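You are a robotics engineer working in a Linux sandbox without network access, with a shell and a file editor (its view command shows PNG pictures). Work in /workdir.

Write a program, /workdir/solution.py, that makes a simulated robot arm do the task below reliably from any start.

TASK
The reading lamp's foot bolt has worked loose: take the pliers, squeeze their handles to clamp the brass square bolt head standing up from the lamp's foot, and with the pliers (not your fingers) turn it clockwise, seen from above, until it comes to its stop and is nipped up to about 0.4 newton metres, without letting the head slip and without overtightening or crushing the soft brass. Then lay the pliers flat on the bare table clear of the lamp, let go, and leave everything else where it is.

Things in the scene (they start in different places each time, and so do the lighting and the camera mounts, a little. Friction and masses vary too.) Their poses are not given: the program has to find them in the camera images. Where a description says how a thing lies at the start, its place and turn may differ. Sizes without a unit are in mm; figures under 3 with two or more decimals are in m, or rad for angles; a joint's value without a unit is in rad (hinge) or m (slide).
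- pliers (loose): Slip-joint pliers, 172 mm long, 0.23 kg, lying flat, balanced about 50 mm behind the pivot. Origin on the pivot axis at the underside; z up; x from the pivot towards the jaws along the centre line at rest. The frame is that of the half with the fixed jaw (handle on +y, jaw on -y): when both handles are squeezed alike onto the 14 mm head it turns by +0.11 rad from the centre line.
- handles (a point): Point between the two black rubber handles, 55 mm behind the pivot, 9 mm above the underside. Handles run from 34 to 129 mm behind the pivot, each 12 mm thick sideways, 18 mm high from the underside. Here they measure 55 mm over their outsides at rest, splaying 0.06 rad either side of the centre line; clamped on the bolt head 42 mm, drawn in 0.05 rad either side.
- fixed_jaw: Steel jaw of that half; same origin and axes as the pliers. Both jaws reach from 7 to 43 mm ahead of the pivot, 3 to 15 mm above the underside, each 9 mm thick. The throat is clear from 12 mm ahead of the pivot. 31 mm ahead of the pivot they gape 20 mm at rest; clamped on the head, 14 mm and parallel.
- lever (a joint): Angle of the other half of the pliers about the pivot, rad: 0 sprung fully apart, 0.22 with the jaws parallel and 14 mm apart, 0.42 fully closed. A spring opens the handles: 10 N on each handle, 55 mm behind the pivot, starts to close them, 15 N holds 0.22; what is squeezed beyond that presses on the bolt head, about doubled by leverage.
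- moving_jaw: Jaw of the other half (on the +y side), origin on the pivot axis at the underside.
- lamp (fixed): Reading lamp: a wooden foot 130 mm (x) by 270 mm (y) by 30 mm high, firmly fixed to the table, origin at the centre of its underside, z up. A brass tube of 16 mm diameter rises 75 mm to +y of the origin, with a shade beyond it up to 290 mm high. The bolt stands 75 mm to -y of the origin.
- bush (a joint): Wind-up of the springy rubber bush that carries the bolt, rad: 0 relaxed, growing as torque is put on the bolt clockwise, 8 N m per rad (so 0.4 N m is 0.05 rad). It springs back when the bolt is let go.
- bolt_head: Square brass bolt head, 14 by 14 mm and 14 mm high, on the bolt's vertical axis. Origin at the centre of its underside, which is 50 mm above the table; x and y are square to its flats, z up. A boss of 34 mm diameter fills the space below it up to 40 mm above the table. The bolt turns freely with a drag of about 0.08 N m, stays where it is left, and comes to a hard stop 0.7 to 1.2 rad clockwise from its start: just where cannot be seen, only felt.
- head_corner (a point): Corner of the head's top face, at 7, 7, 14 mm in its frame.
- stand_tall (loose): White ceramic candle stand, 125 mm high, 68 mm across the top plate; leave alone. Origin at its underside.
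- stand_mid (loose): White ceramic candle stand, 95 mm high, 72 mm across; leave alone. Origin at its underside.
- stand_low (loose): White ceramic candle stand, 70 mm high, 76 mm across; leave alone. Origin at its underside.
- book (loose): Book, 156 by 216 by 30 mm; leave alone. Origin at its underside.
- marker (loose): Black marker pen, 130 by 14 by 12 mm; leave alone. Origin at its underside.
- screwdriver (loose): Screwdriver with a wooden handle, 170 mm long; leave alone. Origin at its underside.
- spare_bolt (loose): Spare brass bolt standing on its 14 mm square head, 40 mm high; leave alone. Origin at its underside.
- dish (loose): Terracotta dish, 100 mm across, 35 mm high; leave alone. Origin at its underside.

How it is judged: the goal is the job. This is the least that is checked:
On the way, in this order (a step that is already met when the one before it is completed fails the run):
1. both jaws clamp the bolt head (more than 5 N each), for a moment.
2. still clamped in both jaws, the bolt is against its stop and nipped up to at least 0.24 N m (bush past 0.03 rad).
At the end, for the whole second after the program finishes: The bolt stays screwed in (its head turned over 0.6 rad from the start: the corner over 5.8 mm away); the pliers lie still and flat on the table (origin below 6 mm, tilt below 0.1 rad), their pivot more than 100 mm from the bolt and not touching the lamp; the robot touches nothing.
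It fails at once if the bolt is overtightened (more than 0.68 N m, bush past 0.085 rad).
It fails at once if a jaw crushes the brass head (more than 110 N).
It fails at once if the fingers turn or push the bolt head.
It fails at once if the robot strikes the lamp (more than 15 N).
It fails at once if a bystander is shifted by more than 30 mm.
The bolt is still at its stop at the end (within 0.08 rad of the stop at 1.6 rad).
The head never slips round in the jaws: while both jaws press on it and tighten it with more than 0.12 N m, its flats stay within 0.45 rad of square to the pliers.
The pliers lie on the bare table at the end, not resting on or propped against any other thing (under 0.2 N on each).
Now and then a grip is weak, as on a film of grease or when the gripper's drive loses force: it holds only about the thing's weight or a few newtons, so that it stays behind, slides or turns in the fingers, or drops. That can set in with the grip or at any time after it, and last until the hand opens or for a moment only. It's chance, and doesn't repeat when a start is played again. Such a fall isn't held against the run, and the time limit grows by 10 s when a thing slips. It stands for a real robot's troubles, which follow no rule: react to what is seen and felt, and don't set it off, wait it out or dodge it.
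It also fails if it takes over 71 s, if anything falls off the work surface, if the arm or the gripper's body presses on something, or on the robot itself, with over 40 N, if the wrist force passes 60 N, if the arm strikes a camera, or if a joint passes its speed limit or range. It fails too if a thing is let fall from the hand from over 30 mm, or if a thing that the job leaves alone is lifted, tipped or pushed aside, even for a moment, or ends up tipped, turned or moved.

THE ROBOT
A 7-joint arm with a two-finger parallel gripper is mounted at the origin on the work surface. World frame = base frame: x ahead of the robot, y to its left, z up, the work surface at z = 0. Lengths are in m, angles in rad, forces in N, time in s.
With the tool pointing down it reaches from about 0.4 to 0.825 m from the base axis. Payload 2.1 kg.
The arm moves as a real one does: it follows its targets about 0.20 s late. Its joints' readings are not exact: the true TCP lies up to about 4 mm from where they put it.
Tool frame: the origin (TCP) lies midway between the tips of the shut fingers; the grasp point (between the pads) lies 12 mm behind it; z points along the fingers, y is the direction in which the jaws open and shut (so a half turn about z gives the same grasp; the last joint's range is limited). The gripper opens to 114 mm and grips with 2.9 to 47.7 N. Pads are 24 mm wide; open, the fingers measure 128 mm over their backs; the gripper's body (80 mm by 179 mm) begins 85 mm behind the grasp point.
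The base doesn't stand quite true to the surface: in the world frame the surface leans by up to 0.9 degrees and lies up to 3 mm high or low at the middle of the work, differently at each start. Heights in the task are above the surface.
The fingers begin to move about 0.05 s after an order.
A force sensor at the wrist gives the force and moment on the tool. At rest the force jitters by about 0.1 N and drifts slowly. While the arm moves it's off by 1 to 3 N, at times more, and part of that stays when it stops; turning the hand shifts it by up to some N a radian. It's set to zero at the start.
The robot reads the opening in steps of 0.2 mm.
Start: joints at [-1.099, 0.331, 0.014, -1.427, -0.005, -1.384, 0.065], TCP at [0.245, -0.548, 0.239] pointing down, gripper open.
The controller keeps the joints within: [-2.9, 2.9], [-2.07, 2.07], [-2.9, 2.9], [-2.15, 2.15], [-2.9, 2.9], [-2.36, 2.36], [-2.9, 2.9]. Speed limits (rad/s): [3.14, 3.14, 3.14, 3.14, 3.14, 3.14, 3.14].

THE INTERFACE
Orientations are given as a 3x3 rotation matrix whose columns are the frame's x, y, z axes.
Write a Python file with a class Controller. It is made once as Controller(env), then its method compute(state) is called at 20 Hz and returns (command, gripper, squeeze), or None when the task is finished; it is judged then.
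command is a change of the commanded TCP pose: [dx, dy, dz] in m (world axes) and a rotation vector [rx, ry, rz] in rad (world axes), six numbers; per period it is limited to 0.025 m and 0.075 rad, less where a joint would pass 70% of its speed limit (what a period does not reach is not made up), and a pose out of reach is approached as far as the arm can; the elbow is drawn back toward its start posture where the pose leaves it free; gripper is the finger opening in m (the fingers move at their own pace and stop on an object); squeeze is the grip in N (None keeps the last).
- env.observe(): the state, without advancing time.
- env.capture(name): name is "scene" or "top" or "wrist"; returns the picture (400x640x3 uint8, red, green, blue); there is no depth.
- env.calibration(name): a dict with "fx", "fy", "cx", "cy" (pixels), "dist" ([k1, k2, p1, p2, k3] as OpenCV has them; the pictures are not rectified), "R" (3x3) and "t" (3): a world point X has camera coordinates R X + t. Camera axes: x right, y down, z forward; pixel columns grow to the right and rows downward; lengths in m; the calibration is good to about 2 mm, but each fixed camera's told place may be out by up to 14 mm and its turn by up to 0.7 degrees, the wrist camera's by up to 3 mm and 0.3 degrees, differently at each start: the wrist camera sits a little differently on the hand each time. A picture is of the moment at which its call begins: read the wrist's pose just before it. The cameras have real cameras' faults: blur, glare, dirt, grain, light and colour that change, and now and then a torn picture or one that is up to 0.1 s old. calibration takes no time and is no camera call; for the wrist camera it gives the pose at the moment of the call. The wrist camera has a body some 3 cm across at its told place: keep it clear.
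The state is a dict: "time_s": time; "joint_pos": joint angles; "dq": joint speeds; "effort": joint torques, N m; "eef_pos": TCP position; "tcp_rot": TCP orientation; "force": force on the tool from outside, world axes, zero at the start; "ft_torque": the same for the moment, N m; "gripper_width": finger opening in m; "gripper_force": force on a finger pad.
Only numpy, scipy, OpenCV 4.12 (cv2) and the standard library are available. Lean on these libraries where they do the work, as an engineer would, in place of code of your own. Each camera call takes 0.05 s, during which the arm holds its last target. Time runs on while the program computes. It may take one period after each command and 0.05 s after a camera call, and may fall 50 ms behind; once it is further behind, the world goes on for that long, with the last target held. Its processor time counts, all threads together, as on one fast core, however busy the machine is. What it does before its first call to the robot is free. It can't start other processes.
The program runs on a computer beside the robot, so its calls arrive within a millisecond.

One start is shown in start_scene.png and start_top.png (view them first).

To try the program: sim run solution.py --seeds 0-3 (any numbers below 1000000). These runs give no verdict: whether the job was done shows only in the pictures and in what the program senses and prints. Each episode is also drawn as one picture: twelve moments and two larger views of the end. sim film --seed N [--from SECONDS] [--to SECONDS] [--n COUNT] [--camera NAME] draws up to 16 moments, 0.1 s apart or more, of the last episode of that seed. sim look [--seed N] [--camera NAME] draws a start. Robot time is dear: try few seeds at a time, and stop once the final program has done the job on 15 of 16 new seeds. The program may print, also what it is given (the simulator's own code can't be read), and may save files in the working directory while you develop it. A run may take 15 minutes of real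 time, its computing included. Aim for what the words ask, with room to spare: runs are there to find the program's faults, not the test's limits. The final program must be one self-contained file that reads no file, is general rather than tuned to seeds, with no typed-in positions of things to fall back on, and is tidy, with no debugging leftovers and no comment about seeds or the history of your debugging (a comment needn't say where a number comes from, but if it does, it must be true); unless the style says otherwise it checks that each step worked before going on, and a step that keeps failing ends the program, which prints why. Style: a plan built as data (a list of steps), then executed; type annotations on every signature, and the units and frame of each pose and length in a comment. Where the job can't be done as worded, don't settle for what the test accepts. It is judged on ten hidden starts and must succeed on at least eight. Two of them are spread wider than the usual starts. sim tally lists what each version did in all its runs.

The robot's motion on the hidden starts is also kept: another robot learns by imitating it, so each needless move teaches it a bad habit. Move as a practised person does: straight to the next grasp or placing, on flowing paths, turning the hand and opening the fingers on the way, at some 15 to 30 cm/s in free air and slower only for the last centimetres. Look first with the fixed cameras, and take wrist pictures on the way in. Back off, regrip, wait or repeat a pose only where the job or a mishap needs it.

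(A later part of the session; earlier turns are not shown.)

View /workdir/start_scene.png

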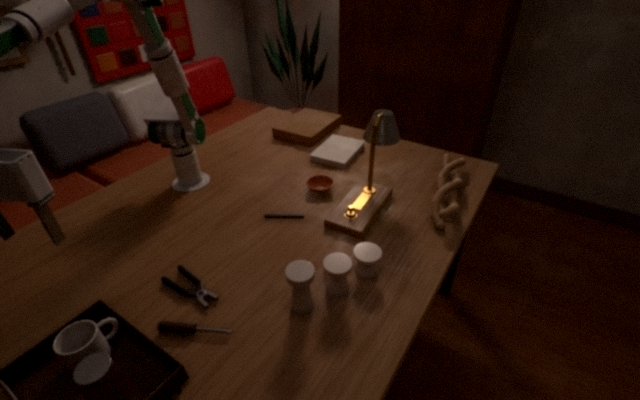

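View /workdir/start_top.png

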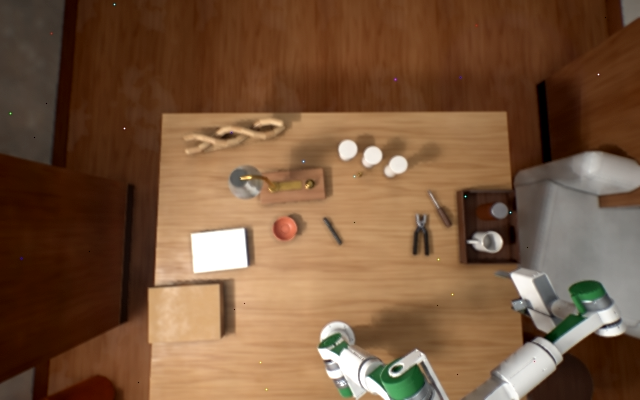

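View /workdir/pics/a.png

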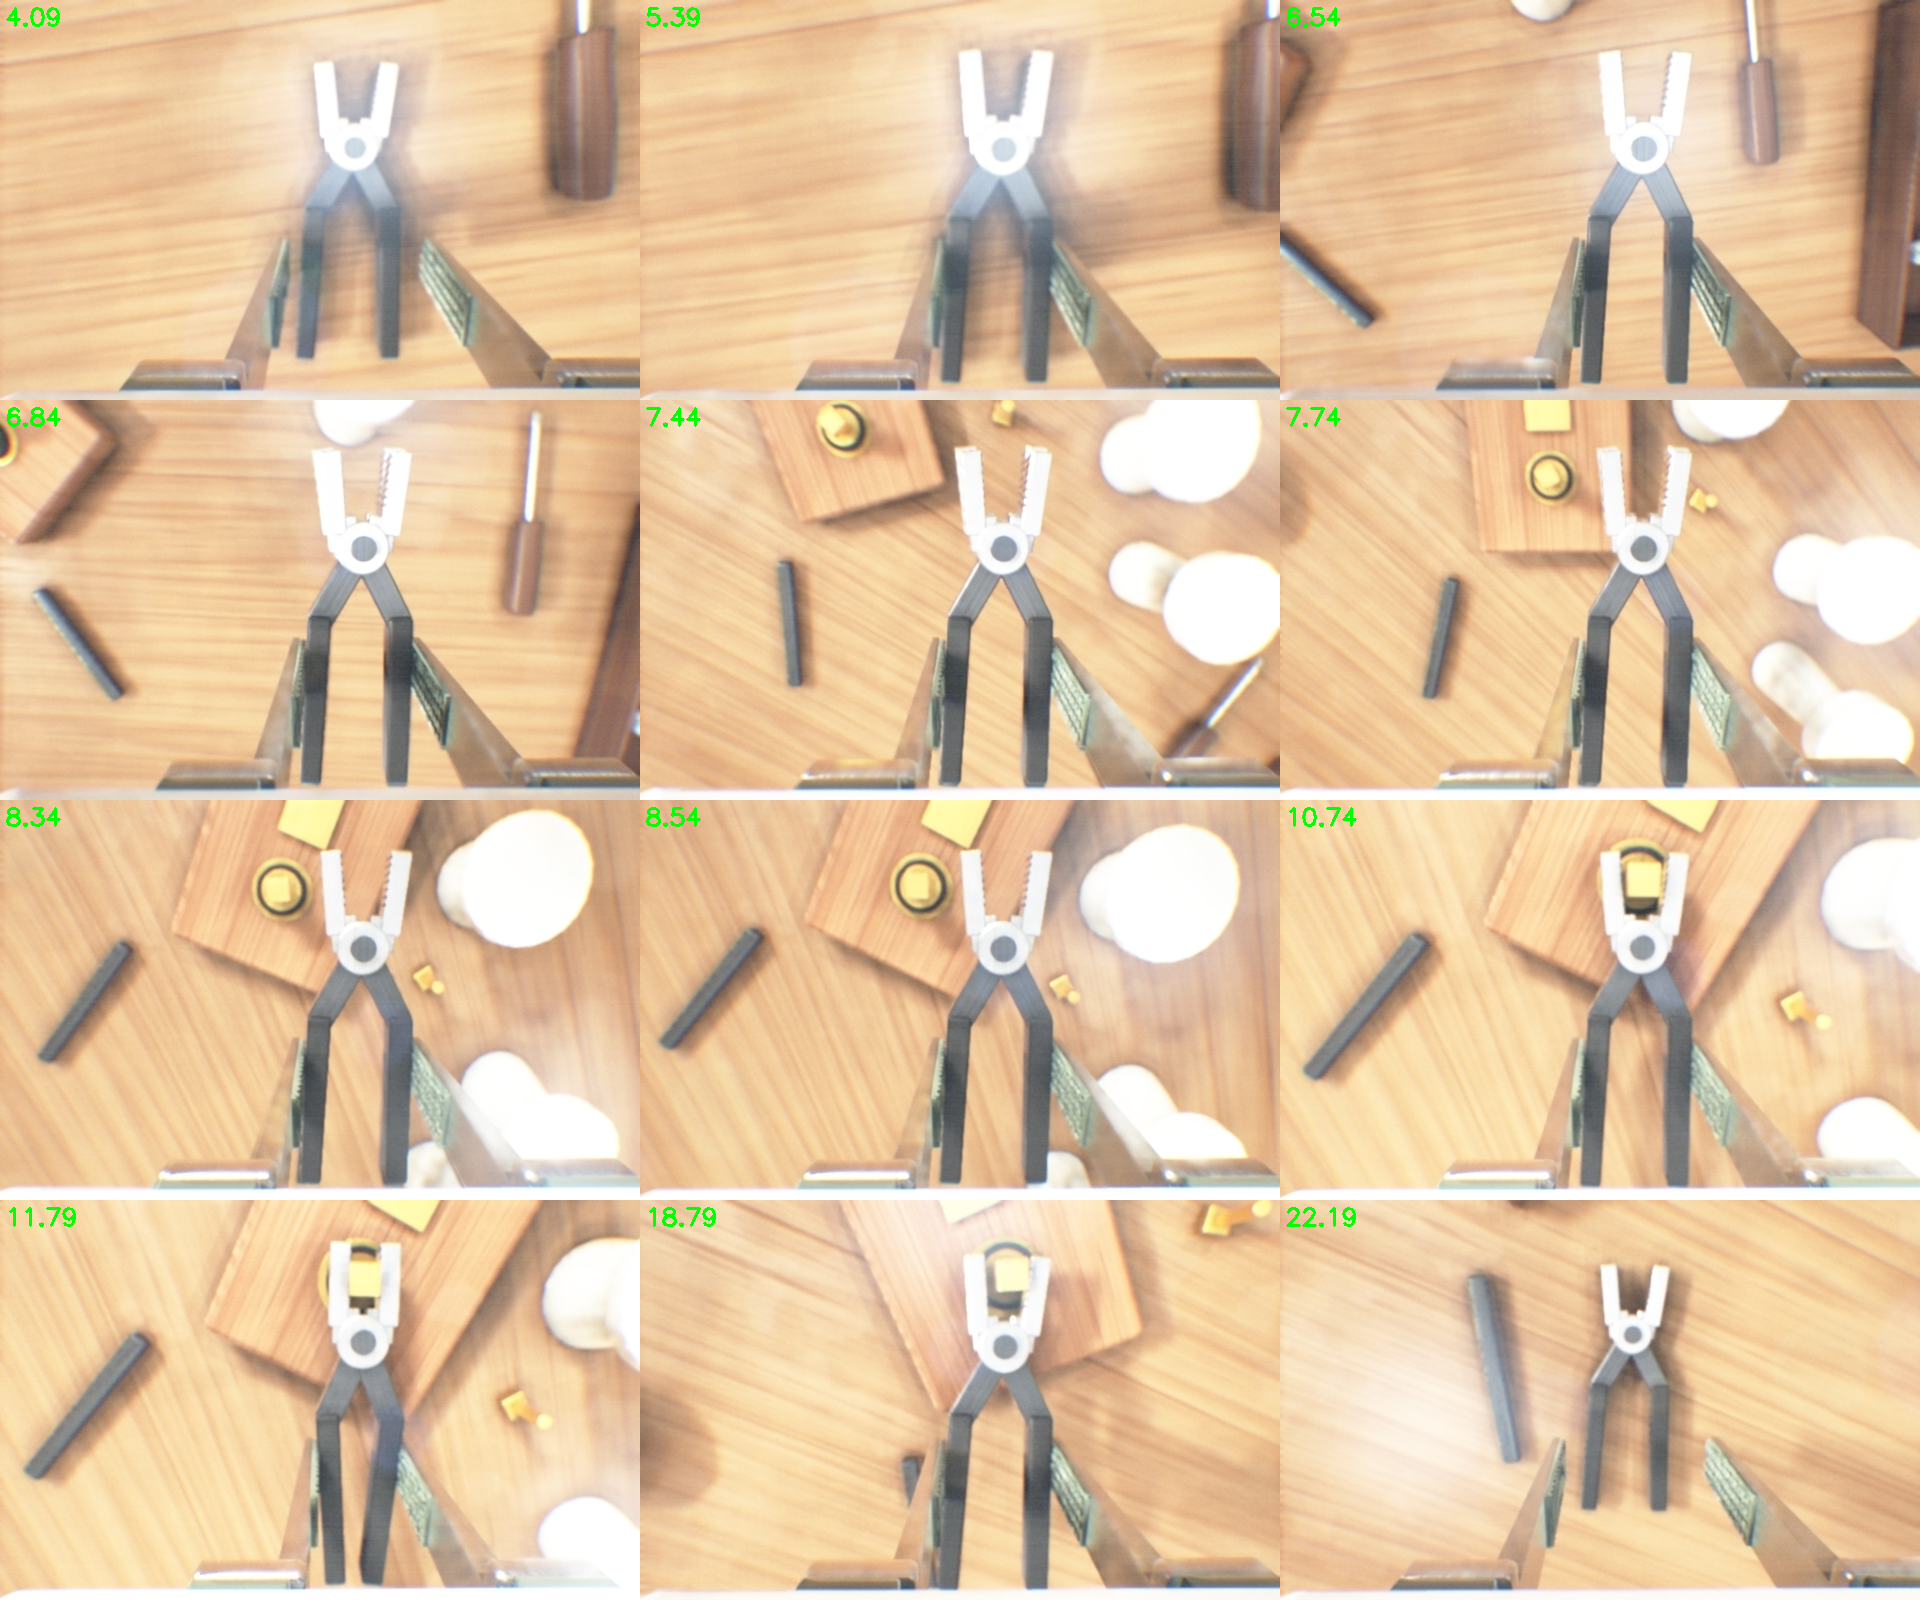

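```bash
cd /workdir; python3 dev/show.py 0 turn | awk 'NR%3==0||NR>92' | sed -E 's/([0-9]\.[0-9]{3})[0-9]/\1/g; s/ +/ /g'; python3 dev/show.py 3 turn | awk 'NR%4==0' | sed -E 's/([0-9]\.[0-9]{3})[0-9]/\1/g; s/ +/ /g';  python3 dev/show.py 3 turn | tail -28| sed -E 's/([0-9]\.[0-9]{3})[0-9]/\1/g; s/ +/ /g'
```

```bash
cd /workdir; python3 dev/show.py 0 log 4.3 6.2 | awk 'NR%2==0'| tr -s ' '; python3 dev/show.py 0 log seat_jaws clamp unclamp lay_down| awk 'NR%2==0' | tr -s ' '; python3 dev/show.py 3 held held0 ring touch; python3 dev/pics.py 3 6 70
```

View /workdir/pics/a.png

```text
11.89 turn 0.014 0.000 0.060 [-0.469 0.099 -0.395 -0.028 0.115 0.066] 0.039 43.879
12.04 turn 0.059 0.014 0.058 [-0.575 0.567 -0.711 -0.018 0.1 0.106] 0.039 43.866
12.19 turn 0.104 0.049 0.072 [-0.846 1.209 1.571 0.139 0.038 0.175] 0.039 43.859
12.34 turn 0.149 0.092 0.022 [-0.078 1.612 1.650 0.145 0.147 0.162] 0.039 43.879
12.49 turn 0.194 0.137 -0.046 [0.013 2.085 0.691 0.096 0.230 0.135] 0.039 43.891
12.64 turn 0.239 0.182 -0.051 [-1.027 2.052 0.610 0.089 0.307 0.124] 0.039 43.903
12.79 turn 0.284 0.227 -0.077 [-0.910 2.21 -0.068 0.098 0.326 0.112] 0.039 43.906
12.94 turn 0.329 0.271 0.010 [-1.589 1.367 -0.055 0.127 0.368 0.124] 0.039 43.908
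13.09 turn 0.374 0.315 -0.018 [-0.697 1.632 -0.172 0.150 0.388 0.122 ] 0.039 43.912
13.24 turn 0.419 0.360 -0.069 [-1.396 2.252 -0.702 0.172 0.430 0.124 ] 0.039 43.915
13.39 turn 0.464 0.405 -0.031 [-1.260 1.758 -0.256 0.17 0.435 0.118] 0.039 43.919
13.54 turn 0.509 0.450 -0.171 [-0.902 3.223 -0.409 0.169 0.430 0.108] 0.039 43.922
13.69 turn 0.554 0.496 -0.126 [-1.171 2.605 -0.147 0.147 0.440 0.097] 0.039 43.926
13.84 turn 0.569 0.536 -0.124 [-2.387 2.494 0.172 0.127 0.483 0.086] 0.039 43.935
13.99 turn 0.584 0.562 -0.186 [-2.403 3.069 0.928 0.121 0.539 0.074] 0.039 43.946
14.14 turn 0.599 0.580 -0.176 [-1.729 2.720 -0.390 0.083 0.564 0.055] 0.039 43.953
14.29 turn 0.614 0.596 -0.167 [-1.898 2.374 0.021 0.032 0.589 0.032] 0.039 43.960
14.44 turn 0.629 0.611 -0.149 [-2.023 1.958 -0.949 -0.029 0.597 0.014] 0.039 43.967
14.59 turn 0.644 0.626 -0.149 [-1.966 1.709 -0.615 -0.085 0.592 -0.007] 0.039 43.973
14.74 turn 0.659 0.645 -0.150 [-2.389 1.704 -0.587 -0.078 0.581 -0.010] 0.039 43.973
14.89 turn 0.674 0.660 -0.135 [-2.347 1.336 -0.517 -0.118 0.560 -0.027] 0.039 43.974
15.04 turn 0.689 0.674 -0.183 [-2.124 1.662 -0.534 -0.164 0.501 -0.046] 0.039 43.971
15.19 turn 0.704 0.688 -0.174 [-0.98 1.213 -0.187 -0.219 0.443 -0.073] 0.039 43.969
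15.34 turn 0.719 0.702 -0.188 [-1.394 1.028 -1.032 -0.279 0.357 -0.104] 0.039 43.965
15.49 turn 0.734 0.717 -0.194 [-1.071 0.912 -0.425 -0.326 0.284 -0.120] 0.039 43.961
15.64 turn 0.749 0.731 -0.127 [-0.054 -0.022 -0.693 -0.351 0.240 -0.131] 0.039 43.960
15.79 turn 0.764 0.746 -0.192 [ 0.306 0.759 -0.676 -0.342 0.233 -0.127] 0.039 43.960
15.94 turn 0.779 0.761 -0.246 [-0.206 1.330 -0.510 -0.327 0.225 -0.132] 0.039 43.959
16.09 turn 0.794 0.775 -0.201 [ 0.013 1.055 -0.026 -0.330 0.219 -0.110] 0.039 43.950
16.24 turn 0.809 0.790 -0.095 [-0.374 0.546 -0.152 -0.348 0.223 -0.050] 0.039 43.928
16.39 turn 0.824 0.803 -0.064 [-1.362 0.681 0.165 -0.399 0.236 -0.010] 0.039 43.915
16.44 turn 0.829 0.806 -0.052 [-0.981 0.581 -0.316 -0.428 0.17 -0.005] 0.039 43.904
16.49 turn 0.834 0.809 -0.048 [ 0.003 0.392 -0.304 -0.507 0.149 -0.016 ] 0.039 43.901
16.54 turn 0.839 0.816 -0.046 [-0.171 0.417 -0.523 -0.552 0.125 -0.011] 0.039 43.897
16.59 turn 0.844 0.821 0.014 [-0.228 -0.078 -0.746 -0.601 0.105 0.005] 0.039 43.890
16.64 turn 0.849 0.826 0.000 [ 0.289 0.080 -0.272 -0.635 0.093 0.005] 0.039 43.886
16.69 turn 0.854 0.832 -0.045 [-0.095 0.590 -0.479 -0.655 0.066 0.003] 0.039 43.879
16.74 turn 0.859 0.838 0.021 [ 0.553 -0.052 -0.463 -0.687 0.022 0.015] 0.039 43.869
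16.79 turn 0.864 0.843 0.067 [ 0.581 -0.502 -0.816 -0.738 0.000 0.023] 0.039 43.863
16.84 turn 0.869 0.848 0.106 [ 1.226 -0.810 -0.579 -0.767 -0.025 0.036] 0.039 43.857
16.84 turn 0.869 0.848 0.106 [ 1.226 -0.810 -0.579 -0.767 -0.025 0.036] 0.039 43.857
16.89 turn 0.869 0.853 0.180 [ 1.391 -1.4 -0.289 -0.799 -0.072 0.059] 0.039 43.860
16.94 turn 0.869 0.858 0.137 [ 0.841 -1.379 -0.716 -0.847 -0.075 0.016] 0.039 43.852
16.99 turn 0.869 0.862 0.157 [ 1.043 -1.326 -0.406 -0.838 -0.108 0.042 ] 0.039 43.840
17.04 turn 0.869 0.864 0.158 [ 1.12 -1.259 -0.002 -0.822 -0.169 0.049] 0.039 43.828
17.09 turn 0.869 0.866 0.153 [ 1.738 -0.876 -0.037 -0.777 -0.226 0.079] 0.039 43.814
17.14 turn 0.869 0.867 0.125 [ 2.183 -0.381 -0.241 -0.745 -0.285 0.097] 0.039 43.799
17.19 turn 0.869 0.869 0.159 [ 1.983 -1.041 -0.431 -0.816 -0.285 0.072] 0.039 43.805
17.24 turn 0.869 0.869 0.161 [ 1.964 -1.391 -0.378 -0.907 -0.287 0.043] 0.039 43.811
17.29 turn 0.869 0.870 0.166 [ 1.796 -1.835 -0.504 -0.993 -0.290 0.009 ] 0.039 43.820
17.34 turn 0.869 0.870 0.167 [ 1.916 -2.090 -0.617 -1.056 -0.276 -0.013] 0.039 43.828
17.39 turn 0.869 0.871 0.180 [ 1.938 -2.315 -0.533 -1.077 -0.275 -0.020] 0.039 43.830
17.44 turn 0.869 0.871 0.184 [ 1.766 -2.312 -0.756 -1.085 -0.272 -0.016 ] 0.039 43.830
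17.49 turn 0.869 0.871 0.183 [ 1.800 -2.320 -0.711 -1.084 -0.269 -0.018] 0.039 43.830
17.54 turn 0.869 0.871 0.184 [ 1.821 -2.319 -0.545 -1.090 -0.268 -0.016] 0.039 43.830
17.59 turn 0.869 0.871 0.176 [ 1.859 -2.210 -0.737 -1.087 -0.263 -0.015] 0.039 43.830
14.07 turn 0.030 0.000 -0.058 [-0.135 1.584 -0.126 0.112 -0.004 0.083] 0.040 43.882
14.28 turn 0.090 0.033 0.070 [-1.582 3.306 1.574 0.534 0.324 0.364] 0.040 44.027
14.47 turn 0.150 0.092 0.092 [-2.123 2.592 1.365 0.440 0.361 0.323] 0.040 44.027
14.68 turn 0.210 0.154 0.118 [-2.478 1.203 -0.596 0.230 0.365 0.226] 0.040 43.984
14.88 turn 0.270 0.215 0.097 [-1.629 0.599 -0.97 0.047 0.301 0.151] 0.040 43.943
15.07 turn 0.330 0.275 0.102 [-1.615 -0.005 -1.264 -0.074 0.203 0.102] 0.040 43.910
15.28 turn 0.390 0.335 0.051 [-1.239 0.432 -1.581 -0.103 0.174 0.089] 0.040 43.902
15.47 turn 0.450 0.396 0.075 [ 0.197 0.029 -1.969 -0.123 0.154 0.077] 0.040 43.898
15.68 turn 0.510 0.456 0.126 [ 1.029 -0.469 -1.404 -0.116 0.132 0.084] 0.040 43.898
15.88 turn 0.560 0.517 0.118 [-0.192 -0.486 -1.703 -0.104 0.143 0.075] 0.040 43.901
16.07 turn 0.580 0.559 0.018 [-0.85 -0.021 -2.486 -0.219 0.117 0.017] 0.040 43.888
16.27 turn 0.600 0.583 0.105 [-0.044 -1.290 -0.565 -0.302 0.126 -0.008] 0.040 43.890
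16.48 turn 0.620 0.607 0.087 [-0.477 -1.250 -0.518 -0.315 0.126 -0.023] 0.040 43.893
16.68 turn 0.640 0.622 0.079 [-0.578 -1.277 -0.218 -0.315 0.120 -0.033] 0.040 43.893
16.88 turn 0.660 0.642 0.027 [ 0.082 -1.08 -1.059 -0.412 0.115 -0.068] 0.040 43.888
17.07 turn 0.680 0.663 0.042 [ 0.711 -1.850 -0.013 -0.557 -0.007 -0.121] 0.040 43.861
17.27 turn 0.700 0.683 0.137 [ 1.196 -3.291 -1.102 -0.652 -0.122 -0.155] 0.040 43.840
17.48 turn 0.720 0.703 0.090 [ 1.476 -2.859 -0.552 -0.679 -0.223 -0.163] 0.040 43.824
17.68 turn 0.740 0.722 0.124 [ 1.830 -3.440 0.112 -0.693 -0.301 -0.181] 0.040 43.815
17.88 turn 0.760 0.742 0.027 [ 1.854 -2.229 -0.073 -0.680 -0.335 -0.171] 0.040 43.812
18.07 turn 0.780 0.762 0.054 [ 1.709 -2.518 0.167 -0.666 -0.336 -0.170] 0.040 43.815
18.27 turn 0.800 0.782 0.080 [ 2.014 -2.640 0.710 -0.640 -0.308 -0.155] 0.040 43.823
18.48 turn 0.820 0.801 0.062 [ 1.384 -2.387 0.625 -0.614 -0.239 -0.150] 0.040 43.837
18.68 turn 0.840 0.821 0.042 [ 0.965 -1.931 0.616 -0.583 -0.169 -0.130] 0.040 43.850
18.88 turn 0.860 0.841 0.030 [ 0.709 -1.713 0.812 -0.564 -0.092 -0.123] 0.040 43.863
19.07 turn 0.880 0.861 0.077 [ 0.537 -2.425 1.006 -0.562 -0.024 -0.139] 0.040 43.874
19.27 turn 0.900 0.881 0.078 [-0.315 -2.363 1.409 -0.562 0.026 -0.133] 0.040 43.882
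19.48 turn 0.920 0.901 0.093 [ 0.332 -2.456 0.592 -0.544 0.019 -0.127 ] 0.040 43.880
19.68 turn 0.940 0.921 0.050 [ 0.577 -1.879 0.845 -0.515 0.011 -0.118] 0.040 43.878
19.88 turn 0.960 0.941 0.032 [ 0.729 -1.697 0.744 -0.508 -0.006 -0.120] 0.040 43.877
20.07 turn 0.980 0.960 0.022 [ 0.349 -1.515 0.268 -0.505 -0.011 -0.114] 0.040 43.875
20.27 turn 1.000 0.980 0.058 [-0.146 -1.970 0.397 -0.506 0.042 -0.118] 0.040 43.883
20.48 turn 1.020 1.000 0.066 [-0.073 -2.016 0.537 -0.495 0.072 -0.114] 0.040 43.888
20.68 turn 1.040 1.019 0.147 [-0.242 -2.441 0.471 -0.519 0.051 -0.070] 0.040 43.890
20.88 turn 1.060 1.038 0.169 [-0.231 -1.962 -0.005 -0.582 0.187 -0.006] 0.040 43.916
21.07 turn 1.080 1.055 0.260 [-0.951 -2.374 -0.988 -0.639 0.312 0.048] 0.040 43.936
21.23 turn 1.090 1.071 0.305 [-1.176 -2.141 -1.094 -0.635 0.410 0.113] 0.040 43.961
21.43 turn 1.090 1.085 0.406 [-1.644 -2.689 -0.794 -0.679 0.516 0.165] 0.040 43.998
21.62 turn 1.090 1.089 0.386 [-2.371 -2.921 -0.243 -0.713 0.658 0.125] 0.040 44.012
21.82 turn 1.090 1.089 0.415 [-3.445 -3.052 0.439 -0.694 0.874 0.142] 0.040 44.055
20.62 turn 1.035 1.015 0.096 [ 0.190 -2.059 -0.113 -0.507 0.058 -0.088] 0.040 43.890
20.68 turn 1.040 1.019 0.147 [-0.242 -2.441 0.471 -0.519 0.051 -0.070] 0.040 43.890
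20.73 turn 1.045 1.024 0.112 [-0.714 -1.848 0.249 -0.526 0.055 -0.053] 0.040 43.894
20.77 turn 1.050 1.029 0.192 [-0.629 -2.503 -0.171 -0.533 0.112 -0.031] 0.040 43.903
20.82 turn 1.055 1.034 0.201 [-0.474 -2.355 -0.317 -0.547 0.144 -0.009] 0.040 43.911
20.88 turn 1.060 1.038 0.169 [-0.231 -1.962 -0.005 -0.582 0.187 -0.006] 0.040 43.916
20.93 turn 1.065 1.040 0.218 [ 0.185 -2.541 -0.371 -0.614 0.216 -0.009 ] 0.040 43.919
20.98 turn 1.070 1.042 0.234 [-0.145 -1.818 -1.035 -0.485 0.254 0.071] 0.040 43.937
21.02 turn 1.075 1.049 0.223 [-0.934 -2.034 -1.272 -0.620 0.272 0.041 ] 0.040 43.939
21.07 turn 1.080 1.055 0.260 [-0.951 -2.374 -0.988 -0.639 0.312 0.048] 0.040 43.936
21.12 turn 1.085 1.060 0.269 [-0.724 -2.072 -1.065 -0.600 0.340 0.083] 0.040 43.949
21.18 turn 1.090 1.066 0.319 [-0.470 -2.542 -1.254 -0.663 0.366 0.092] 0.040 43.952
21.18 turn 1.090 1.066 0.319 [-0.470 -2.542 -1.254 -0.663 0.366 0.092] 0.040 43.952
21.23 turn 1.090 1.071 0.305 [-1.176 -2.141 -1.094 -0.635 0.410 0.113] 0.040 43.961
21.27 turn 1.090 1.076 0.353 [-1.190 -2.653 -1.297 -0.686 0.439 0.115] 0.040 43.968
21.32 turn 1.090 1.080 0.360 [-1.234 -2.418 -1.518 -0.678 0.453 0.143] 0.040 43.978
21.38 turn 1.090 1.082 0.406 [-1.711 -2.859 -1.064 -0.682 0.486 0.150] 0.040 43.986
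21.43 turn 1.090 1.085 0.406 [-1.644 -2.689 -0.794 -0.679 0.516 0.165] 0.040 43.998
21.48 turn 1.090 1.086 0.396 [-1.555 -2.385 -0.462 -0.659 0.535 0.182 ] 0.040 44.015
21.52 turn 1.090 1.088 0.391 [-1.792 -2.771 -0.579 -0.673 0.579 0.142] 0.040 44.001
21.57 turn 1.090 1.088 0.392 [-2.196 -2.407 -0.395 -0.620 0.625 0.177 ] 0.040 44.017
21.62 turn 1.090 1.089 0.386 [-2.371 -2.921 -0.243 -0.713 0.658 0.125] 0.040 44.012
21.68 turn 1.090 1.089 0.397 [-2.721 -2.858 -0.125 -0.688 0.706 0.141] 0.040 44.023
21.73 turn 1.090 1.089 0.400 [-2.740 -2.883 0.263 -0.693 0.757 0.142] 0.040 44.034
21.77 turn 1.090 1.089 0.383 [-3.175 -2.741 0.163 -0.705 0.823 0.137] 0.040 44.043
21.82 turn 1.090 1.089 0.415 [-3.445 -3.052 0.439 -0.694 0.874 0.142] 0.040 44.055
21.88 turn 1.090 1.089 0.394 [-3.487 -2.749 0.507 -0.689 0.913 0.147] 0.040 44.062
21.93 turn 1.090 1.089 0.389 [-3.885 -2.681 0.651 -0.683 0.945 0.149] 0.040 44.068
```

```text
4.34 reach_pliers [ 475.5 -277.4 9.6 -147.3] [-4.3 -1.5 -0.8] [-0.02 0.14 0.03] 69.9 0.0
4.44 reach_pliers [ 475.4 -277.4 5.3 -149.7] [-3.8 -1.2 -0.3] [-0.03 0.13 0.03] 69.9 0.0
4.54 reach_pliers [ 475.4 -277.5 2.4 -151.9] [-3.5 -0.7 -0.2] [-0.02 0.13 0.03] 69.9 0.0
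4.64 grip_pliers [ 475.1 -277.3 0.8 -152.5] [-3.5 -1.1 -0.1] [-0.03 0.14 0.03] 69.9 0.0
4.74 grip_pliers [ 474.8 -274.5 0.1 -161.1] [-1.8 1.9 4.5] [ 0.96 -0.24 0.01] 61.6 2.1
4.84 grip_pliers [ 474.9 -272.9 0.1 -154.7] [-3. 3.2 5. ] [ 1.04 -0.09 -0. ] 54.8 10.9
4.94 grip_pliers [ 474.9 -273.1 0.1 -153.6] [-3.2 4. 5.6] [1.21 0. 0.02] 53.9 11.3
5.04 grip_pliers [ 474.8 -273.2 0.1 -153.4] [-3.8 4.4 5.8] [1.35 0.07 0.01] 53.7 10.8
5.14 grip_pliers [ 474.8 -273.3 0.1 -153. ] [-4.6 5. 5.5] [1.44 0.15 0.01] 53.7 10.4
5.24 grip_pliers [ 475.1 -274.2 0.1 -144.4] [-3.7 4.2 6. ] [1.46 0.09 0.03] 53.7 11.2
5.34 grip_pliers [ 475.1 -274.3 0.1 -144.1] [-4.2 5.6 6.6] [1.65 0.18 0.06] 53.7 11.1
5.49 carry_to_bolt [ 475.1 -274.6 0. -145.2] [-4.5 5.9 6.9] [1.76 0.25 0.07] 53.7 11.4
5.59 carry_to_bolt [ 475.2 -277.2 0.3 -145.6] [-4.6 1.6 -0.6] [0.34 0.1 0.04] 53.7 8.6
5.69 carry_to_bolt [ 474.6 -284.3 2.6 -156. ] [-2.5 -1.5 -2.7] [-0.1 0.03 0.02] 53.7 8.3
5.79 carry_to_bolt [ 472. -285.3 12.4 -166.2] [-3.5 -2.8 -2.4] [-0.05 0.17 0.03] 53.7 8.3
5.89 carry_to_bolt [ 474.1 -284.4 28.7 -166.1] [-3.6 -3.1 -1.3] [-0.03 0.14 0.03] 53.7 8.3
5.99 carry_to_bolt [ 477. -283.5 47.5 -162.7] [-2. -0.1 -1.9] [-0.03 0.16 0.03] 53.7 8.3
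6.09 carry_to_bolt [ 477.6 -283.2 67.1 -161.6] [-3.1 -0.2 -2.8] [-0.03 0.16 0.02] 53.7 8.3
6.19 carry_to_bolt [ 477. -282.8 87. -161.6] [-4.2 -2.2 -2. ] [-0.03 0.15 0.02] 53.7 8.3
8.79 seat_jaws [ 638.7 -57.9 104. 1294.2] [-3.5 -6.1 -2.6] [-0.21 0.14 0.07] 53.7 8.3
8.89 seat_jaws [ 638.7 -58.1 103.3 1294.2] [-3.9 -6.4 -2.4] [-0.2 0.11 0.07] 53.7 8.3
8.99 seat_jaws [ 637.7 -58.3 102.9 1289.5] [-4.4 -6.8 -0.9] [-0.22 0.17 0.07] 53.7 8.3
9.09 seat_jaws [ 634.9 -58.3 97.5 1279.5] [-4.8 -7.4 -1.4] [-0.19 0.12 0.07] 53.7 8.3
9.19 seat_jaws [ 626.8 -57.5 89.5 1275.3] [-3.3 -7.5 -2.5] [-0.23 0.12 0.07] 53.7 8.3
9.29 seat_jaws [ 617.3 -57.9 80.8 1276.6] [-3.3 -6.2 -3.1] [-0.19 0.12 0.07] 53.7 8.3
9.39 seat_jaws [ 607.1 -60.8 71.4 1275.1] [-5.4 -6.7 -1.7] [-0.21 0.15 0.07] 53.7 8.3
9.49 seat_jaws [ 597.9 -62.8 62.8 1274.2] [-5.2 -5.9 -1.6] [-0.12 0.13 0.06] 53.7 8.3
9.59 seat_jaws [ 591.2 -65.1 57.1 1275.8] [-2.8 -6.6 -2. ] [-0.22 0.17 0.07] 53.7 8.3
9.69 seat_jaws [ 585.3 -66.8 54. 1275.3] [-3.7 -6.6 -2.6] [-0.22 0.15 0.08] 53.7 8.3
9.79 seat_jaws [ 584.9 -67.5 53. 1275.7] [-4.4 -6.2 -2.5] [-0.22 0.15 0.07] 53.7 8.3
9.89 seat_jaws [ 586.4 -66.9 52.9 1275.6] [-4.7 -6.4 -2.6] [-0.22 0.15 0.07] 53.7 8.3
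9.99 seat_jaws [ 586.4 -65. 52.9 1276.1] [-4.8 -5.5 -2.9] [-0.22 0.17 0.08] 53.7 8.3
10.09 seat_jaws [ 585.7 -61.9 53. 1276.2] [-3.8 -6.1 -2.7] [-0.2 0.17 0.07] 53.7 8.3
10.19 seat_jaws [ 586.4 -58.3 54. 1276.4] [-4.4 -5.3 -2.1] [-0.21 0.16 0.07] 53.7 8.3
10.29 seat_jaws [ 588.7 -54.4 53.9 1276.3] [-4.1 -6.8 -2.2] [-0.2 0.15 0.06] 53.7 8.3
10.39 seat_jaws [ 591.9 -50.5 53.6 1276.2] [-4.1 -5.8 -2.9] [-0.2 0.16 0.07] 53.7 8.3
10.49 seat_jaws [ 593.2 -46.9 53.2 1276. ] [-3.9 -6.5 -2.6] [-0.18 0.16 0.07] 53.7 8.3
10.59 seat_jaws [ 593.7 -44.4 52.9 1276.1] [-4. -6. -2.2] [-0.19 0.14 0.07] 53.7 8.3
10.69 seat_jaws [ 594. -43. 52.8 1276. ] [-3.6 -6.3 -2. ] [-0.19 0.14 0.07] 53.7 8.3
10.84 clamp [ 593.9 -42.5 52.8 1274.8] [-4. -6.3 -2.4] [-0.2 0.15 0.08] 53.7 8.3
10.94 clamp [ 593.8 -42.5 52.8 1275.2] [-4. -6.5 -2.3] [-0.19 0.15 0.07] 45.4 14.2
11.04 clamp [ 594. -42.7 53. 1281.3] [-3.8 -6.4 -2.5] [-0.25 0.07 0.07] 41.2 23.9
11.14 clamp [ 593.9 -42.7 52.9 1279.9] [-4.3 -6.6 -2.5] [-0.27 0.1 0.09] 40.8 28.9
11.24 clamp [ 593.7 -42.7 52.9 1278.4] [-4.1 -6.5 -2.8] [-0.3 0.11 0.11] 40.4 33.9
11.34 clamp [ 593.6 -42.7 52.8 1277.2] [-4.4 -6.6 -2.7] [-0.32 0.14 0.12] 40.1 38.9
11.44 clamp [ 593.6 -42.8 52.8 1276.5] [-4.5 -6.8 -2.7] [-0.3 0.16 0.13] 39.7 43.9
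11.54 clamp [ 593.5 -42.8 52.8 1276.1] [-4.5 -6.8 -2.6] [-0.32 0.16 0.14] 39.7 43.9
11.64 clamp [ 593.5 -42.8 52.8 1275.7] [-4.6 -6.8 -2.2] [-0.31 0.16 0.14] 39.7 43.9
11.74 clamp [ 593.5 -42.8 52.8 1275.5] [-4.4 -6.8 -2.5] [-0.32 0.15 0.14] 39.7 43.9
17.74 unclamp [537.1 8.9 52.8 403.3] [-1.5 -7.9 -2.9] [-1.11 -0.54 0.06] 39.7 43.8
17.84 unclamp [536.9 10.1 52.7 392.8] [-1.5 -6.2 -2.6] [-0.86 -0.5 -0.19] 42.9 21.3
17.94 unclamp [536.2 9.8 52.6 394.3] [-2.7 -6.3 -1.7] [-0.94 -0.29 -0.32] 44.8 14.9
18.04 unclamp [535.6 9.5 52.3 398.2] [-2.7 -6.5 -1.8] [-0.84 -0.28 -0.29] 46.9 12.9
18.14 unclamp [535.6 9.7 52.3 401.5] [-3.2 -6.3 -1.8] [-0.77 -0.21 -0.25] 48.8 11.7
18.24 unclamp [535.7 10. 52.3 403.9] [-3.5 -6.1 -2.4] [-0.7 -0.16 -0.21] 50.7 9.9
18.34 unclamp [535.5 10.2 52.2 405.6] [-3.6 -5.7 -2.1] [-0.62 -0.08 -0.18] 52.7 9.1
18.44 unclamp [535.6 10.3 52.2 406.6] [-3.8 -5.3 -2.1] [-0.56 -0.04 -0.14] 53.5 8.8
18.54 unclamp [535.7 10.2 52.4 407.3] [-4.2 -5.3 -2. ] [-0.56 0.01 -0.14] 53.7 8.8
18.64 unclamp [535.1 10.1 53.9 407.9] [-3.8 -4.7 -3. ] [-0.59 -0.09 -0.16] 53.7 8.7
18.74 lay_down [533.1 10.1 57.8 408.7] [-4.8 -5.1 -2.2] [-0.45 0.12 -0.07] 53.7 8.6
18.89 lay_down [535.1 12.1 69.8 411.7] [-3.8 -4.3 -2.1] [-0.37 0.1 -0.01] 53.7 8.8
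18.99 lay_down [535.2 12.5 76.5 410. ] [-3.9 -5.2 -3.1] [-0.42 0.05 -0.07] 53.7 9.0
19.09 lay_down [531.8 12.2 83. 419.2] [-5.4 -2.6 -2.8] [0.02 0.19 0.04] 53.7 8.6
19.24 lay_down [519.2 -3.6 87.8 413.9] [-6.7 -2.7 -2. ] [-0.09 0.2 0.05] 53.7 8.6
19.34 lay_down [506.6 -16.4 88.3 411.1] [-4.6 -3.5 -5.2] [-0.06 0.14 0.04] 53.7 8.6
19.44 lay_down [489.5 -32.5 88.6 410.4] [-5.2 -2. -3.3] [-0.09 0.16 0.05] 53.7 8.6
19.54 lay_down [471.6 -48.8 88.3 409.2] [-5.1 -3.7 -1.7] [-0.11 0.18 0.05] 53.7 8.6
19.64 lay_down [454.2 -62.9 85.2 405.7] [-6.3 -1.8 -1.9] [-0.09 0.37 0.05] 53.7 8.6
19.74 lay_down [444.8 -73. 77.8 400.9] [-6.2 -3.8 -2.2] [-0.18 0.23 0.05] 53.7 8.6
19.84 lay_down [441.2 -75.5 67.2 402.2] [-6.1 -4.9 -3.5] [-0.19 0.19 0.05] 53.7 8.6
19.94 lay_down [440. -73.2 53.7 409.4] [-5.4 -1.9 -2.8] [0.18 0.16 0.05] 53.7 8.5
20.04 lay_down [438.9 -75.2 40.3 408.9] [-5.7 -3.8 -2.9] [-0.11 0.19 0.05] 53.7 8.6
20.14 lay_down [438.6 -75.9 29. 407.4] [-4.4 -4.4 -2.9] [-0.1 0.18 0.05] 53.7 8.6
20.24 lay_down [438.6 -75.9 21. 407.2] [-5.6 -3.4 -2.9] [-0.11 0.19 0.05] 53.7 8.6
20.34 lay_down [438.6 -75.6 16.1 407.7] [-4.6 -3.4 -2.7] [-0.1 0.19 0.04] 53.7 8.6
20.44 lay_down [439. -75. 13. 407.4] [-4.7 -2.3 -1.3] [-0.03 0.14 0.05] 53.7 8.6
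20.54 lay_down [440. -75.3 10.5 408.5] [-4.8 -3. -1.2] [-0.05 0.14 0.05] 53.7 8.6
20.64 lay_down [440.6 -75.5 8.4 407.6] [-4.3 -3.5 -1.7] [-0.06 0.08 0.04] 53.7 8.5
20.74 lay_down [440.1 -75.4 6.4 401.9] [-5.2 -2.9 -2.1] [-0.04 0.03 0.04] 53.7 8.4
20.84 lay_down [439.4 -75.4 4.3 402.4] [-4.6 -3.1 -1. ] [-0.1 0.03 0.03] 53.7 8.4
20.94 lay_down [438.9 -75.6 2.7 404.7] [-5.8 -3.8 1.2] [-0.18 0.17 0.03] 53.7 8.4
21.04 lay_down [438.7 -75.7 2. 404.8] [-5.3 -3.1 1.6] [-0.19 0.14 0.02] 53.7 8.4
== 3
5.47 held0 [ 0.055  -0.0002 -0.0032  0.0017 -0.0002 -0.0005]
5.47 held [ 0.0549 -0.0006 -0.0011 -0.0076  0.0496 -0.0007] 0.7586 0.7016
6.38 held [ 0.0544 -0.0008 -0.0033 -0.0052  0.072  -0.0007] 0.6552 0.7016
6.67 held [ 0.0544 -0.0008 -0.0037 -0.0045  0.0727 -0.0007] 0.5909 0.7097
6.97 held [ 0.0543 -0.0008 -0.0038 -0.0051  0.0818 -0.001 ] 0.6818 0.7097
7.28 held [ 0.0543 -0.0009 -0.0042 -0.0056  0.0824 -0.001 ] 0.6705 0.7097
7.58 held [ 0.0543 -0.0009 -0.0045 -0.0056  0.0851 -0.0009] 0.6477 0.7097
7.88 held [ 0.0543 -0.0009 -0.0043 -0.0044  0.0867 -0.0008] 0.6477 0.7097
8.18 held [ 0.055  -0.0004 -0.0019  0.0019  0.0504 -0.0005] 0.6067 0.7177
8.47 held [ 0.0544 -0.0004 -0.002   0.0002  0.0555 -0.0007] 0.5909 0.7097
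8.78 held [ 0.0537 -0.0003  0.0004 -0.      0.1233 -0.0011] 0.7024 0.6774
9.07 held [ 0.0544 -0.0003 -0.0022  0.0003  0.0591 -0.0008] 0.6477 0.7097
9.38 held [ 0.0557 -0.      0.0004  0.0043  0.0287 -0.0007] 0.7000 0.7258
9.38 ring 0.2055 [ 0.6508  0.1411 -0.0064  0.1745 -0.      0.    ] 1.0000 0.7333 0.1593
9.68 held [ 0.0551 -0.0002 -0.0005  0.0022  0.0411 -0.0006] 0.6629 0.7177
9.68 ring 0.1799 [ 0.6513  0.1396 -0.0047  1.1868 -0.      0.    ] 1.0000 0.7333 0.1489
9.97 held [ 0.055   0.0001  0.0044  0.0064  0.0948 -0.0008] 0.8214 0.6774
9.97 ring 0.2982 [ 0.6536  0.1388  0.002   1.1868 -0.      0.    ] 1.0000 0.8000 0.1551
10.28 held [ 0.0538 -0.0002  0.0022  0.0013  0.142  -0.0011] 0.8810 0.6774
10.28 ring 0.3000 [ 0.6544  0.1376 -0.0007  1.1868  0.      0.    ] 1.0000 0.9500 0.1337
10.57 held [ 0.0538 -0.0002  0.0025  0.0003  0.1457 -0.0014] 0.9167 0.6774
10.57 ring 0.3000 [ 0.6546  0.1375  0.0004  1.1868 -0.      0.    ] 1.0000 0.9500 0.0369
10.72 held [ 0.0537 -0.0001  0.0027 -0.0001  0.1491 -0.0012] 0.9048 0.6774
10.72 ring 0.2961 [ 0.6544  0.1374  0.0004  1.1868 -0.      0.    ] 1.0000 0.8833 0.0152
10.88 held [ 0.0538 -0.0001  0.0027 -0.0003  0.148  -0.0012] 0.9048 0.6774
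10.88 ring 0.2750 [ 0.6546  0.1374  0.0003  1.1519 -0.      0.    ] 1.0000 0.9167 0.0103
12.88 held [ 0.055  -0.0003 -0.0013 -0.0028  0.0601 -0.0004] 0.8046 0.7016
13.93 held [ 0.0579  0.0004  0.0063 -0.0072  0.0889 -0.0004] 0.6023 0.7097
21.98 held [ 0.0572 -0.0007 -0.0019 -0.018   0.0618 -0.0006] 0.5652 0.7419
23.12 held [ 0.0543 -0.0006 -0.0029 -0.0055  0.082  -0.0006] 0.6705 0.7097
23.43 held [ 0.0543 -0.0004 -0.0024 -0.0022  0.0715 -0.0006] 0.7614 0.7097
23.73 held [ 0.0539 -0.0003 -0.0011 -0.0023  0.1124 -0.0009] 0.6250 0.7097
25.52 touch [ 0.4336  0.0618 -0.0025  0.0632  0.0013  0.0003] [ 0.4342  0.062  -0.0002  0.0633  0.0002  0.0005]
```

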